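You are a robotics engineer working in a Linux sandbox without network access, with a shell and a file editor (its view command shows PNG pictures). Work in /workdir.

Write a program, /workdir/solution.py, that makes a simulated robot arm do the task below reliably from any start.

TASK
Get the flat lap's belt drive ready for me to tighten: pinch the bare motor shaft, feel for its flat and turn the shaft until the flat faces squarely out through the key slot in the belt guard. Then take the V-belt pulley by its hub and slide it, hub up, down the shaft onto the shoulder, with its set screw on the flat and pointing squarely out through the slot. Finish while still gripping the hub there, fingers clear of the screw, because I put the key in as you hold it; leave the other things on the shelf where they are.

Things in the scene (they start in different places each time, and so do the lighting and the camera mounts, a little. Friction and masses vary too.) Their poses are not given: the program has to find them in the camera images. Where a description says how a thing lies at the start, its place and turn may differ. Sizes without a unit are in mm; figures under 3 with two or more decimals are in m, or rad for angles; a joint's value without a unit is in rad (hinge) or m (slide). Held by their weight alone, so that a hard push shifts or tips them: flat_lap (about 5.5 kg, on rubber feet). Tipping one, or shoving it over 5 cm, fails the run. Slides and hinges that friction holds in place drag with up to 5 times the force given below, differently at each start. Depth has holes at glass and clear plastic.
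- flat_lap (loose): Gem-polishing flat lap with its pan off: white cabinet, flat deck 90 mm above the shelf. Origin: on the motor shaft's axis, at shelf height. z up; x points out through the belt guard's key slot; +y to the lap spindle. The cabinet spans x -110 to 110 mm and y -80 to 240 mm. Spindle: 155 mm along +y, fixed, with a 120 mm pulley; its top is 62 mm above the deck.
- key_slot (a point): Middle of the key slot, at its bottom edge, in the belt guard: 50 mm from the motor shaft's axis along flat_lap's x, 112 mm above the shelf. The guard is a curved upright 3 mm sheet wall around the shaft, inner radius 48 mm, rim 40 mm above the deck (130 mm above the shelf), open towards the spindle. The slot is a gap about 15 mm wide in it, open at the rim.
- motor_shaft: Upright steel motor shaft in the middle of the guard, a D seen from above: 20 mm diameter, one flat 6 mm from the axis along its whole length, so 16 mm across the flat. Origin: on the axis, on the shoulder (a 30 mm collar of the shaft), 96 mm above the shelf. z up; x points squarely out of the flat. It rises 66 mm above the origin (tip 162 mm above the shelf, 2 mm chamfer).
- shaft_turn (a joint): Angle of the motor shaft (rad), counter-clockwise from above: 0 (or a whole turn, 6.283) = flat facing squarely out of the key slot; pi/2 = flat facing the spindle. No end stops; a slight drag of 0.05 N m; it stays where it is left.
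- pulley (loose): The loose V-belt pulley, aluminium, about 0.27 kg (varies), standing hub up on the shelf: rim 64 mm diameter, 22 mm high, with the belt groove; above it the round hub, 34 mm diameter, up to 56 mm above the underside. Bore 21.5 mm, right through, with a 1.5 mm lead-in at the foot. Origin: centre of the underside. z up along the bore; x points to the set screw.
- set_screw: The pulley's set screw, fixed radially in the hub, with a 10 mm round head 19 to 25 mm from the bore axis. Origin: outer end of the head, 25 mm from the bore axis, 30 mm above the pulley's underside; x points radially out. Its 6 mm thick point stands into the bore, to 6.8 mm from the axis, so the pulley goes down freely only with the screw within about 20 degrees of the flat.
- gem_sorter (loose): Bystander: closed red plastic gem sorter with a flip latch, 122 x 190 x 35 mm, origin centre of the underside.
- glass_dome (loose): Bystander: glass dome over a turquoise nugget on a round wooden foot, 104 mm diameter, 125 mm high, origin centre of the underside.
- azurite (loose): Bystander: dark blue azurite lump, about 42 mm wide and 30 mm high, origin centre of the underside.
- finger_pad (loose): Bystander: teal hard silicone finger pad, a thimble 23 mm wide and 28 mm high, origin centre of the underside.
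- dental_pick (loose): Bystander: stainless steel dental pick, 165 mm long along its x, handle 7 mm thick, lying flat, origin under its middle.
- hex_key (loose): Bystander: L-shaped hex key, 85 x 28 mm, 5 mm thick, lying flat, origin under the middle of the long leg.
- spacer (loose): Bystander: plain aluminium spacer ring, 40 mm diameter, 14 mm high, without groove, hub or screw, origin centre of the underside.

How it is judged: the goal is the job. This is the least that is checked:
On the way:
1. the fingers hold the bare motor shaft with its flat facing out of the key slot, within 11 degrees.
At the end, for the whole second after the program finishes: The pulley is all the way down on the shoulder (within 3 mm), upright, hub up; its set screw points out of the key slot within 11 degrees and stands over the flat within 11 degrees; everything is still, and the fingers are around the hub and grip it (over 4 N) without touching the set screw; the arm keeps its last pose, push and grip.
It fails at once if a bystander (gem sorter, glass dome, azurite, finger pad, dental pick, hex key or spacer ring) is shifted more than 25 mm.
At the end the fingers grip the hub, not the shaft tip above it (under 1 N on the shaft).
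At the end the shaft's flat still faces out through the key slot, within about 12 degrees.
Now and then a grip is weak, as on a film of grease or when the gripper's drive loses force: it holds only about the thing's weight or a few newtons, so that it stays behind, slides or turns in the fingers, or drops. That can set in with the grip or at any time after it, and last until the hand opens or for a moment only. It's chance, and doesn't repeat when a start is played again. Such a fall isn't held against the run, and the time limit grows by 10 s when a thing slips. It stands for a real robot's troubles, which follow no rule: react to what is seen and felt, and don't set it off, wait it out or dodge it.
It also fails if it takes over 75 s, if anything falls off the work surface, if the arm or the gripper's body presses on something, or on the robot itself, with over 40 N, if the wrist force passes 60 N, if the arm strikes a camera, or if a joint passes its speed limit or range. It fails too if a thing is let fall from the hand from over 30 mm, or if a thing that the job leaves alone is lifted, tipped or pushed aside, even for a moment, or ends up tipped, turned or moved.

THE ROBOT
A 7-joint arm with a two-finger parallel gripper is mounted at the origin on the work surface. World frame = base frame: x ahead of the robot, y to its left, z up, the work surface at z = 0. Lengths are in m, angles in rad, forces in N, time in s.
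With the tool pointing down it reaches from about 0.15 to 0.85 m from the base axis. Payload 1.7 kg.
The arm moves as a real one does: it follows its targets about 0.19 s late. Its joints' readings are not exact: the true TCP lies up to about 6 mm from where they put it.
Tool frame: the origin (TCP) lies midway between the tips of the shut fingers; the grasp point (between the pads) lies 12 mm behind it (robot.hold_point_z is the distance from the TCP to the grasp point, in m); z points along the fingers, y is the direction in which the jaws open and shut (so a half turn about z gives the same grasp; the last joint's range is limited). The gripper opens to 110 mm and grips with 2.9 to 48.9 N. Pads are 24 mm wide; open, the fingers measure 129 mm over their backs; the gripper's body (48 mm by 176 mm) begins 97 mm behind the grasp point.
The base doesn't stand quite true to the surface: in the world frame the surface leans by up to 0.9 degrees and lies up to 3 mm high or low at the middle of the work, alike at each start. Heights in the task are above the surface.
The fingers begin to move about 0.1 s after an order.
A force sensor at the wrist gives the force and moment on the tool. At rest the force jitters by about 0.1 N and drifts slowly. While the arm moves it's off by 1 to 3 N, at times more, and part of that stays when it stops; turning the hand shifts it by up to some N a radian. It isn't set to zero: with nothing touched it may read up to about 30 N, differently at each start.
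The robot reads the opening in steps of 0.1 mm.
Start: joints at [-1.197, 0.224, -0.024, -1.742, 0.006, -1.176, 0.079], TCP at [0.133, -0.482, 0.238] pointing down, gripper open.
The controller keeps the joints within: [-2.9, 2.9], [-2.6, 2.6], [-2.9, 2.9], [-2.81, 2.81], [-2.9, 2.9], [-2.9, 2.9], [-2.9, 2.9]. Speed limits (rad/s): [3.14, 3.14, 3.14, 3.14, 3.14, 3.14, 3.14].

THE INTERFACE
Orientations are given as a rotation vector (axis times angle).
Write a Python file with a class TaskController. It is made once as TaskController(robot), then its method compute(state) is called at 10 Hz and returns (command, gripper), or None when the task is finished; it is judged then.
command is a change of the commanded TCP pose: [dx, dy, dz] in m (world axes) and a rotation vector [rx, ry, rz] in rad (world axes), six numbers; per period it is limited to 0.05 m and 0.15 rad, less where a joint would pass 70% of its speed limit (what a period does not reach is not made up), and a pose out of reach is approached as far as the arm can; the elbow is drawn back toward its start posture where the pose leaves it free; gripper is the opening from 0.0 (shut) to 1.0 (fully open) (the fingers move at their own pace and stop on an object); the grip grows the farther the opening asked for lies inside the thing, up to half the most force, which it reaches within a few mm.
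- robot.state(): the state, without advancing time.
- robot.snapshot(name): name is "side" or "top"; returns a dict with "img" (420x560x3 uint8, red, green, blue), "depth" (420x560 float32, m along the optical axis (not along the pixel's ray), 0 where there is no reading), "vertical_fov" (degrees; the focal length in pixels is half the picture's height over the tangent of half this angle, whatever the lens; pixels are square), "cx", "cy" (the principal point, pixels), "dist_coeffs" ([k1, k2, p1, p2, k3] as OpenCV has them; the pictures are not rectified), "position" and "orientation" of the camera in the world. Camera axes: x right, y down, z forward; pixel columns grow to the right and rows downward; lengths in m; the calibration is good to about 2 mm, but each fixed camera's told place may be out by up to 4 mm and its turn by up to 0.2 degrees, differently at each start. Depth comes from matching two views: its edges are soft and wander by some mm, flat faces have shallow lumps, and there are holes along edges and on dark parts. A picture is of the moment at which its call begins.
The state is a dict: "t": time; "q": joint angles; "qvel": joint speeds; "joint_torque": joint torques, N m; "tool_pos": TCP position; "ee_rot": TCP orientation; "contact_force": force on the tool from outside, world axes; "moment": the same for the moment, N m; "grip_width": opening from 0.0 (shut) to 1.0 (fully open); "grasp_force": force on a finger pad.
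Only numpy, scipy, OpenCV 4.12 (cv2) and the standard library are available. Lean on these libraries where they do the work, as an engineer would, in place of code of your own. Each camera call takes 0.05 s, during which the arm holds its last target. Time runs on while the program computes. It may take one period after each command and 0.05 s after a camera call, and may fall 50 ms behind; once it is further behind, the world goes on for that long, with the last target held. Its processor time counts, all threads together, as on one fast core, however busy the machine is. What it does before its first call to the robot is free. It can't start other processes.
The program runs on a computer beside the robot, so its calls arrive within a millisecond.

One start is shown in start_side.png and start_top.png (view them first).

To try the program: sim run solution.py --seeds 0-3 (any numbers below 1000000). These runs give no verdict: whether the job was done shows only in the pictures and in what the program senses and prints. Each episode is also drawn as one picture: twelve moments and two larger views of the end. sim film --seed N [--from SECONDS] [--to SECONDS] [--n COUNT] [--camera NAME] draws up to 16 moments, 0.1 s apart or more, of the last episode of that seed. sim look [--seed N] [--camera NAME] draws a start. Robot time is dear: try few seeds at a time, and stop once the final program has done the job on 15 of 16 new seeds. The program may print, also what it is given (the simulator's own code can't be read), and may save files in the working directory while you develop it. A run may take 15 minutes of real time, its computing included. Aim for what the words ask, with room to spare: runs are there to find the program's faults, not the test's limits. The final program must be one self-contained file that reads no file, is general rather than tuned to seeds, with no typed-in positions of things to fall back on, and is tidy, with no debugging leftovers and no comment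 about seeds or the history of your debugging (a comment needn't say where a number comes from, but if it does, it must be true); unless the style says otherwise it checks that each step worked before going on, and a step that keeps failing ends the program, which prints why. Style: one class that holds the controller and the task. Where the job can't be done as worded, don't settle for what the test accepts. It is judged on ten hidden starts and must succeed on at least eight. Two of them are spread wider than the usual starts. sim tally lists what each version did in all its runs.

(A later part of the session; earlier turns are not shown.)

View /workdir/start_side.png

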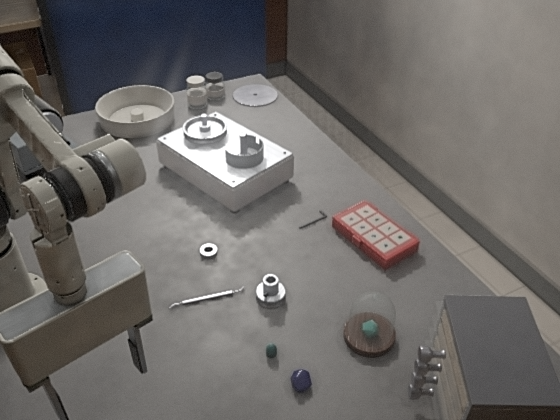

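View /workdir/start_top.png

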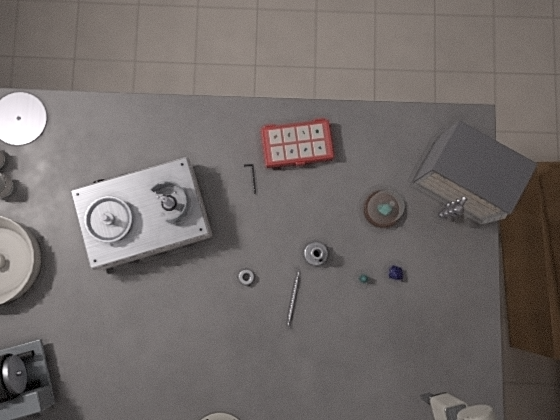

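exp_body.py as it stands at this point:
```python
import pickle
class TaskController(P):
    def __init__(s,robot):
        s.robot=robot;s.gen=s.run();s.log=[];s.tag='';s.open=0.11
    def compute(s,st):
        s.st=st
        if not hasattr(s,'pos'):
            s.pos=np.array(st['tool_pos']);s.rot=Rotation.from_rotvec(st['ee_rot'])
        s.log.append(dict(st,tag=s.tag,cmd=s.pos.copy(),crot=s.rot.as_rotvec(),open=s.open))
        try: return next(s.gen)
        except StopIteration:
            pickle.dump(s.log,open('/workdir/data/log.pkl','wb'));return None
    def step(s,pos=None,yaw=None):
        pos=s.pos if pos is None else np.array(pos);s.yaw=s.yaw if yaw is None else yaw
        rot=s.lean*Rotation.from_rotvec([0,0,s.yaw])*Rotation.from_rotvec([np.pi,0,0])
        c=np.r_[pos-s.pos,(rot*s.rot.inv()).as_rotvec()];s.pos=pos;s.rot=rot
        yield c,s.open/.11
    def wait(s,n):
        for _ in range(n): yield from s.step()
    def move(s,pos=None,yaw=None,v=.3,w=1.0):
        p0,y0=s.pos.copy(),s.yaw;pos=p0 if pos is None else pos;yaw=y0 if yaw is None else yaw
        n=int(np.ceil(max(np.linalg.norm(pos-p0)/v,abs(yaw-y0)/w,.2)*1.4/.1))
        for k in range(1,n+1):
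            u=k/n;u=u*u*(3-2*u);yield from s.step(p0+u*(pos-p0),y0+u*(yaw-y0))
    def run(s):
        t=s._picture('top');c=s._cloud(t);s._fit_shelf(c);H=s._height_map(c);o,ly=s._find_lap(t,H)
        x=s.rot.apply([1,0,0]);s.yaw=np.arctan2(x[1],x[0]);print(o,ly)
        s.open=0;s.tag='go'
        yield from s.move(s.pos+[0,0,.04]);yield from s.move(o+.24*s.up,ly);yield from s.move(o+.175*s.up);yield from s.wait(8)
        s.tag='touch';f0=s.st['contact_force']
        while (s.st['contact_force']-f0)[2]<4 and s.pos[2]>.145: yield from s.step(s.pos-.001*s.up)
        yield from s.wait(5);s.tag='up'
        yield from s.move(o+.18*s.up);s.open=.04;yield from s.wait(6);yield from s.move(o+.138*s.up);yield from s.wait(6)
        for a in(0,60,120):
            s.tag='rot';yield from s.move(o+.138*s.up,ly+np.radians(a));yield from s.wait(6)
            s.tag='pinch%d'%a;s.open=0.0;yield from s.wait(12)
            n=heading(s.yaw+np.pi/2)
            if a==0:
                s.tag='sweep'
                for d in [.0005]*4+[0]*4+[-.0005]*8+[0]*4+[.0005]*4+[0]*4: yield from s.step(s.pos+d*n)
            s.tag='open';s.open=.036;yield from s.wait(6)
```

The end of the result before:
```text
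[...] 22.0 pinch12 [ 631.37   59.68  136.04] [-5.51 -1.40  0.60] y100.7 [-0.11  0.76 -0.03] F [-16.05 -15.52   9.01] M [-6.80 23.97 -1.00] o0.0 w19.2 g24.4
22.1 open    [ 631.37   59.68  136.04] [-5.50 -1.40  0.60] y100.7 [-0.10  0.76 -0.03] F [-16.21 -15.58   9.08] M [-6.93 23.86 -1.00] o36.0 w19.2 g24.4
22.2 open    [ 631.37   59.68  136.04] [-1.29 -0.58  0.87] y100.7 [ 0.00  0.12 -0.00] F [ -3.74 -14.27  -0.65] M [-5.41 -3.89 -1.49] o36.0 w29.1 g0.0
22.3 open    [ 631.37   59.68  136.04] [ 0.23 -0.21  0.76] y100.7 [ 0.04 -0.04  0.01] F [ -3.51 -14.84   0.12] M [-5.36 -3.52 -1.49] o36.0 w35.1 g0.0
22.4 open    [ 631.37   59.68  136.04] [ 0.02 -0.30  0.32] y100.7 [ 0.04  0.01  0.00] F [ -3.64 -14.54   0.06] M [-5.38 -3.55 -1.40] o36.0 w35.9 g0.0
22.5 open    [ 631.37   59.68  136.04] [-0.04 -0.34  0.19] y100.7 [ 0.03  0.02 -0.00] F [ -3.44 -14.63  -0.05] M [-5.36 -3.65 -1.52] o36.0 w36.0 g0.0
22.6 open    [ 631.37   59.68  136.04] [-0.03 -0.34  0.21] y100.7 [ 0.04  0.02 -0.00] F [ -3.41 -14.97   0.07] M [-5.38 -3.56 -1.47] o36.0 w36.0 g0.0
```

```bash
cd /workdir; python3 - <<'E'
s=open('exp_body.py').read()
s=s[:s.index("        s.open=0;s.tag='go'")]+'''        s.open=.05;s.tag='go'
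        yield from s.move(s.pos+[0,0,.04]);yield from s.move(o+.2*s.up,ly-1.05,v=.5);yield from s.move(o+.138*s.up)
        c=s.pos.copy()
        for a in(-60,0,60,-30):
            s.tag='rot';yield from s.move(c,ly+np.radians(a),w=2);yield from s.wait(4)
            m0=s.st['moment'][2]
            s.open=0.0;yield from s.wait(6)
            n=heading(s.yaw+np.pi/2);c=c+n*((s.st['tool_pos']-c)@n)
            print(a,s.st['grip_width']*110,s.st['moment'][2]-m0,(c-o)*1e3)
            if s.st['grip_width']*110<18.8:
                yield from s.move(c);y=s.yaw
                for d in [0]*3+[1.5]*12+[0]*3+[-1.5]*24+[0]*3+[1.5]*12+[0]*3:
                    yield from s.step(None,s.yaw+np.radians(d))
                    x=Rotation.from_rotvec(s.st['ee_rot']).apply([1,0,0])
                    print('  %.0f/%.1f w%.1f M%.2f'%(np.degrees(s.yaw-y),np.degrees(np.arctan2(x[1],x[0])-y),s.st['grip_width']*110,s.st['moment'][2]-m0),end='|')
                return
            s.tag='open';s.open=.04;yield from s.wait(3)
'''
open('exp_body2.py','w').write(s)
E
cat per.py exp_body2.py > exp.py; sim run exp.py --seeds 0-3
```

```text
seed 0: ran (14.0 s, 0.1 s of it while the program computed)
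  peaks (forces smoothed over 0.04 s; joint_speed as a share of its limit): {'wrist_N': 24.99, 'joint_speed': 0.44}
  printed:
    [ 0.63108555  0.06079893 -0.00195254] -0.3363857717444638
    -60 19.09497915533805 -0.056406902597252964 [ -5.551496    -2.21925435 137.99521369]
    0 15.5678810947979 0.06884340431989198 [-4.74270725e+00  9.37145951e-02  1.37995214e+02]
      0/-6.5 w15.6 M0.10|  0/-6.5 w15.6 M0.10|  0/-6.5 w15.6 M0.11|  1/-6.5 w15.6 M0.08|  3/-5.9 w15.4 M-0.12|  4/-4.7 w15.4 M-0.13|  6/-3.3 w15.4 M-0.13|  7/-1.8 w15.4 M-0.13|  9/-0.3 w15.4 M-0.14|  10/1.2 w15.4 M-0.14|  12/2.7 w15.4 M-0.14|  14/4.2 w15.4 M-0.14|  15/5.7 w15.4 M-0.14|  16/7.2 w15.4 M-0.15|  18/8.7 w15.4 M-0.15|  18/10.1 w15.4 M-0.15|  18/10.9 w15.4 M-0.14|  18/11.2 w15.4 M-0.14|  16/11.2 w15.4 M-0.14|  15/10.7 w15.6 M0.10|  14/9.6 w15.6 M0.34|  12/8.3 w15.6 M0.35|  10/6.8 w15.6 M0.36|  9/5.3 w15.6 M0.36|  7/3.8 w15.6 M0.36|  6/2.3 w15.6 M0.36|  4/0.8 w15.6 M0.37|  3/-0.7 w15.6 M0.37|  1/-2.2 w15.6 M0.37|  0/-3.7 w15.6 M0.37|  -1/-5.2 w15.6 M0.38|  -3/-6.7 w15.6 M0.37|  -4/-8.2 w15.6 M0.37|  -6/-9.7 w15.6 M0.39|  -7/-11.2 w15.6 M0.38|  -9/-12.7 w15.6 M0.39|  -10/-14.2 w15.6 M0.37|  -12/-15.7 w15.6 M0.39|  -14/-17.2 w15.6 M0.39|  -15/-18.7 w15.6 M0.39|  -17/-20.2 w15.6 M0.40|  -18/-21.7 w15.6 M0.39|  -18/-23.1 w15.6 M0.40|  -18/-23.9 w15.6 M0.39|  -18/-24.3 w15.6 M0.40|  -17/-24.4 w15.6 M0.39|  -15/-23.8 w15.6 M0.24|  -14/-22.8 w15.6 M-0.11|  -12/-21.4 w15.6 M-0.12|  -10/-19.9 w15.6 M-0.12|  -9/-18.4 w15.4 M-0.12|  -7/-16.9 w15.4 M-0.12|  -6/-15.4 w15.4 M-0.12|  -4/-13.9 w15.4 M-0.14|  -3/-12.4 w15.4 M-0.13|  -2/-10.9 w15.4 M-0.12|  -0/-9.4 w15.4 M-0.13|  -0/-8.0 w15.4 M-0.12|  -0/-7.2 w15.4 M-0.13|  -0/-6.9 w15.4 M-0.13|
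seed 1: ran (16.37 s, 0.07 s of it while the program computed)
  peaks (forces smoothed over 0.04 s; joint_speed as a share of its limit): {'wrist_N': 14.98, 'joint_speed': 0.45}
  printed:
    [ 0.54545555  0.2451572  -0.00189132] 0.30914506288302235
    -60 19.338227297444263 -0.06322490609858007 [ -1.82276624  -3.89597784 137.99167895]
    0 18.97335508428494 0.03992298196130503 [ -1.20700398  -5.82393959 137.99167895]
    60 15.932753307957224 -0.16528599028534596 [-8.33068344e-02 -6.06868414e+00  1.37991679e+02]
      0/-13.9 w15.9 M-0.15|  0/-13.9 w15.9 M-0.16|  0/-13.9 w15.9 M-0.16|  1/-13.8 w16.1 M-0.17|  3/-13.1 w16.1 M-0.21|  4/-11.9 w16.1 M-0.22|  6/-10.5 w16.1 M-0.22|  7/-9.1 w16.1 M-0.22|  9/-7.6 w16.1 M-0.22|  10/-6.1 w16.1 M-0.22|  12/-4.6 w16.1 M-0.24|  13/-3.1 w16.1 M-0.23|  15/-1.6 w16.1 M-0.23|  16/-0.1 w16.1 M-0.23|  18/1.4 w16.1 M-0.24|  18/2.8 w16.1 M-0.24|  18/3.6 w16.1 M-0.23|  18/3.9 w16.1 M-0.23|  16/3.9 w16.1 M-0.23|  15/3.4 w15.9 M-0.09|  13/2.3 w15.9 M0.06|  12/0.9 w15.9 M0.07|  10/-0.6 w15.9 M0.07|  9/-2.1 w15.9 M0.08|  7/-3.6 w15.9 M0.07|  6/-5.0 w15.9 M0.09|  4/-6.5 w15.9 M0.08|  3/-8.0 w15.9 M0.08|  1/-9.5 w15.9 M0.08|  0/-11.0 w15.9 M0.09|  -1/-12.5 w15.9 M0.08|  -3/-14.0 w15.9 M0.09|  -4/-15.5 w15.9 M0.09|  -6/-17.0 w15.9 M0.08|  -7/-18.5 w15.9 M0.08|  -9/-20.1 w15.9 M0.08|  -10/-21.6 w15.9 M0.07|  -12/-23.1 w15.9 M0.07|  -13/-24.6 w15.9 M0.07|  -15/-26.1 w15.9 M0.06|  -16/-27.6 w15.9 M0.07|  -18/-29.1 w15.9 M0.08|  -18/-30.5 w15.9 M0.07|  -18/-31.3 w15.9 M0.07|  -18/-31.6 w15.9 M0.08|  -16/-31.7 w15.9 M0.08|  -15/-31.2 w15.9 M-0.06|  -13/-30.0 w15.9 M-0.20|  -12/-28.7 w16.1 M-0.21|  -10/-27.2 w16.1 M-0.21|  -9/-25.7 w16.1 M-0.21|  -7/-24.2 w16.1 M-0.21|  -6/-22.7 w16.1 M-0.21|  -4/-21.3 w16.1 M-0.21|  -3/-19.8 w16.1 M-0.22|  -1/-18.3 w16.1 M-0.21|  0/-16.8 w16.1 M-0.21|  0/-15.4 w16.1 M-0.22|  0/-14.6 w16.1 M-0.21|  0/-14.2 w16.1 M-0.21|
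seed 2: ran (11.57 s, 0.07 s of it while the program computed)
  peaks (forces smoothed over 0.04 s; joint_speed as a share of its limit): {'wrist_N': 12.91, 'joint_speed': 0.42}
  printed:
    [ 0.46134428  0.02979302 -0.00411807] -0.28881664718240074
    -60 15.689505165851006 -0.129658141832671 [ -4.54946824  -1.97572845 137.99685206]
      0/-0.1 w15.7 M-0.14|  0/-0.0 w15.7 M-0.16|  0/-0.0 w15.7 M-0.17|  1/0.1 w15.7 M-0.22|  3/0.8 w15.7 M-0.22|  4/2.0 w15.7 M-0.23|  6/3.4 w15.7 M-0.23|  7/4.8 w15.7 M-0.23|  9/6.3 w15.7 M-0.21|  10/7.8 w15.7 M-0.23|  12/9.3 w15.7 M-0.23|  13/10.8 w15.7 M-0.23|  15/12.3 w15.7 M-0.24|  16/13.8 w15.7 M-0.23|  18/15.3 w15.7 M-0.24|  18/16.8 w15.7 M-0.24|  18/17.6 w15.7 M-0.24|  18/17.9 w15.7 M-0.24|  16/17.9 w15.7 M-0.23|  15/17.3 w15.7 M-0.07|  13/16.3 w15.6 M0.16|  12/14.9 w15.6 M0.14|  10/13.4 w15.6 M0.15|  9/11.9 w15.6 M0.16|  7/10.4 w15.6 M0.16|  6/8.9 w15.6 M0.16|  4/7.4 w15.6 M0.16|  3/5.9 w15.6 M0.15|  1/4.4 w15.6 M0.16|  0/2.9 w15.6 M0.16|  -1/1.4 w15.6 M0.17|  -3/-0.1 w15.6 M0.18|  -4/-1.6 w15.6 M0.18|  -6/-3.1 w15.6 M0.17|  -7/-4.7 w15.6 M0.17|  -9/-6.2 w15.6 M0.18|  -10/-7.7 w15.6 M0.18|  -12/-9.2 w15.6 M0.17|  -13/-10.8 w15.6 M0.17|  -15/-12.3 w15.6 M0.17|  -16/-13.8 w15.6 M0.18|  -18/-15.3 w15.6 M0.19|  -18/-16.8 w15.6 M0.18|  -18/-17.6 w15.6 M0.17|  -18/-17.9 w15.6 M0.18|  -16/-17.9 w15.6 M0.17|  -15/-17.3 w15.6 M-0.02|  -13/-16.2 w15.7 M-0.20|  -12/-14.8 w15.7 M-0.19|  -10/-13.3 w15.7 M-0.20|  -9/-11.7 w15.7 M-0.20|  -7/-10.2 w15.7 M-0.21|  -6/-8.7 w15.7 M-0.21|  -4/-7.2 w15.7 M-0.20|  -3/-5.7 w15.7 M-0.21|  -1/-4.2 w15.7 M-0.21|  0/-2.7 w15.7 M-0.22|  0/-1.3 w15.7 M-0.21|  0/-0.5 w15.7 M-0.21|  0/-0.2 w15.7 M-0.21|
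seed 3: ran (11.7 s)
  peaks (forces smoothed over 0.04 s; joint_speed as a share of its limit): {'wrist_N': 21.41, 'joint_speed': 0.35}
  printed:
    [0.48309528 0.11117636 0.00350288] 0.05591448870130922
    -60 18.730106942178722 -0.059973025484372756 [  0.47888818  -0.44061404 137.99847476]
      0/0.1 w18.7 M-0.06|  0/0.1 w18.7 M-0.05|  0/0.1 w18.7 M-0.05|  2/0.1 w18.7 M-0.08|  3/0.8 w18.6 M-0.24|  5/1.9 w18.6 M-0.33|  6/3.3 w18.6 M-0.33|  8/4.8 w18.6 M-0.34|  9/6.3 w18.6 M-0.34|  11/7.8 w18.6 M-0.34|  12/9.3 w18.6 M-0.35|  14/10.8 w18.6 M-0.35|  15/12.3 w18.6 M-0.36|  17/13.8 w18.6 M-0.36|  18/15.3 w18.6 M-0.36|  18/16.7 w18.6 M-0.37|  18/17.5 w18.6 M-0.37|  18/17.9 w18.6 M-0.36|  17/17.9 w18.6 M-0.35|  15/17.3 w18.6 M-0.20|  14/16.3 w18.7 M0.06|  12/14.9 w18.7 M0.10|  11/13.4 w18.7 M0.10|  9/11.9 w18.7 M0.12|  8/10.4 w18.7 M0.11|  6/8.9 w18.7 M0.11|  5/7.4 w18.7 M0.12|  3/5.9 w18.7 M0.13|  2/4.4 w18.7 M0.14|  0/2.9 w18.7 M0.13|  -1/1.4 w18.7 M0.15|  -3/-0.1 w18.7 M0.15|  -4/-1.6 w18.7 M0.14|  -6/-3.1 w18.7 M0.16|  -7/-4.6 w18.7 M0.17|  -9/-6.1 w18.7 M0.16|  -10/-7.6 w18.7 M0.16|  -12/-9.1 w18.7 M0.18|  -13/-10.6 w18.7 M0.18|  -15/-12.1 w18.7 M0.19|  -16/-13.6 w18.7 M0.19|  -18/-15.1 w18.7 M0.20|  -18/-16.6 w18.7 M0.19|  -18/-17.4 w18.7 M0.17|  -18/-17.7 w18.7 M0.20|  -16/-17.8 w18.7 M0.18|  -15/-17.2 w18.7 M0.04|  -13/-16.2 w18.6 M-0.20|  -12/-14.8 w18.6 M-0.25|  -10/-13.3 w18.6 M-0.27|  -9/-11.8 w18.6 M-0.28|  -7/-10.3 w18.6 M-0.28|  -6/-8.8 w18.6 M-0.29|  -4/-7.3 w18.6 M-0.30|  -3/-5.8 w18.6 M-0.30|  -1/-4.3 w18.6 M-0.31|  0/-2.8 w18.6 M-0.31|  0/-1.4 w18.6 M-0.32|  0/-0.6 w18.6 M-0.32|  0/-0.3 w18.6 M-0.32|
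seed 0 drawn, picture: /workdir/pics/film_21_0.png
seed 1 drawn, picture: /workdir/pics/film_21_1.png
seed 2 drawn, picture: /workdir/pics/film_21_2.png
seed 3 drawn, picture: /workdir/pics/film_21_3.png
4 run
```

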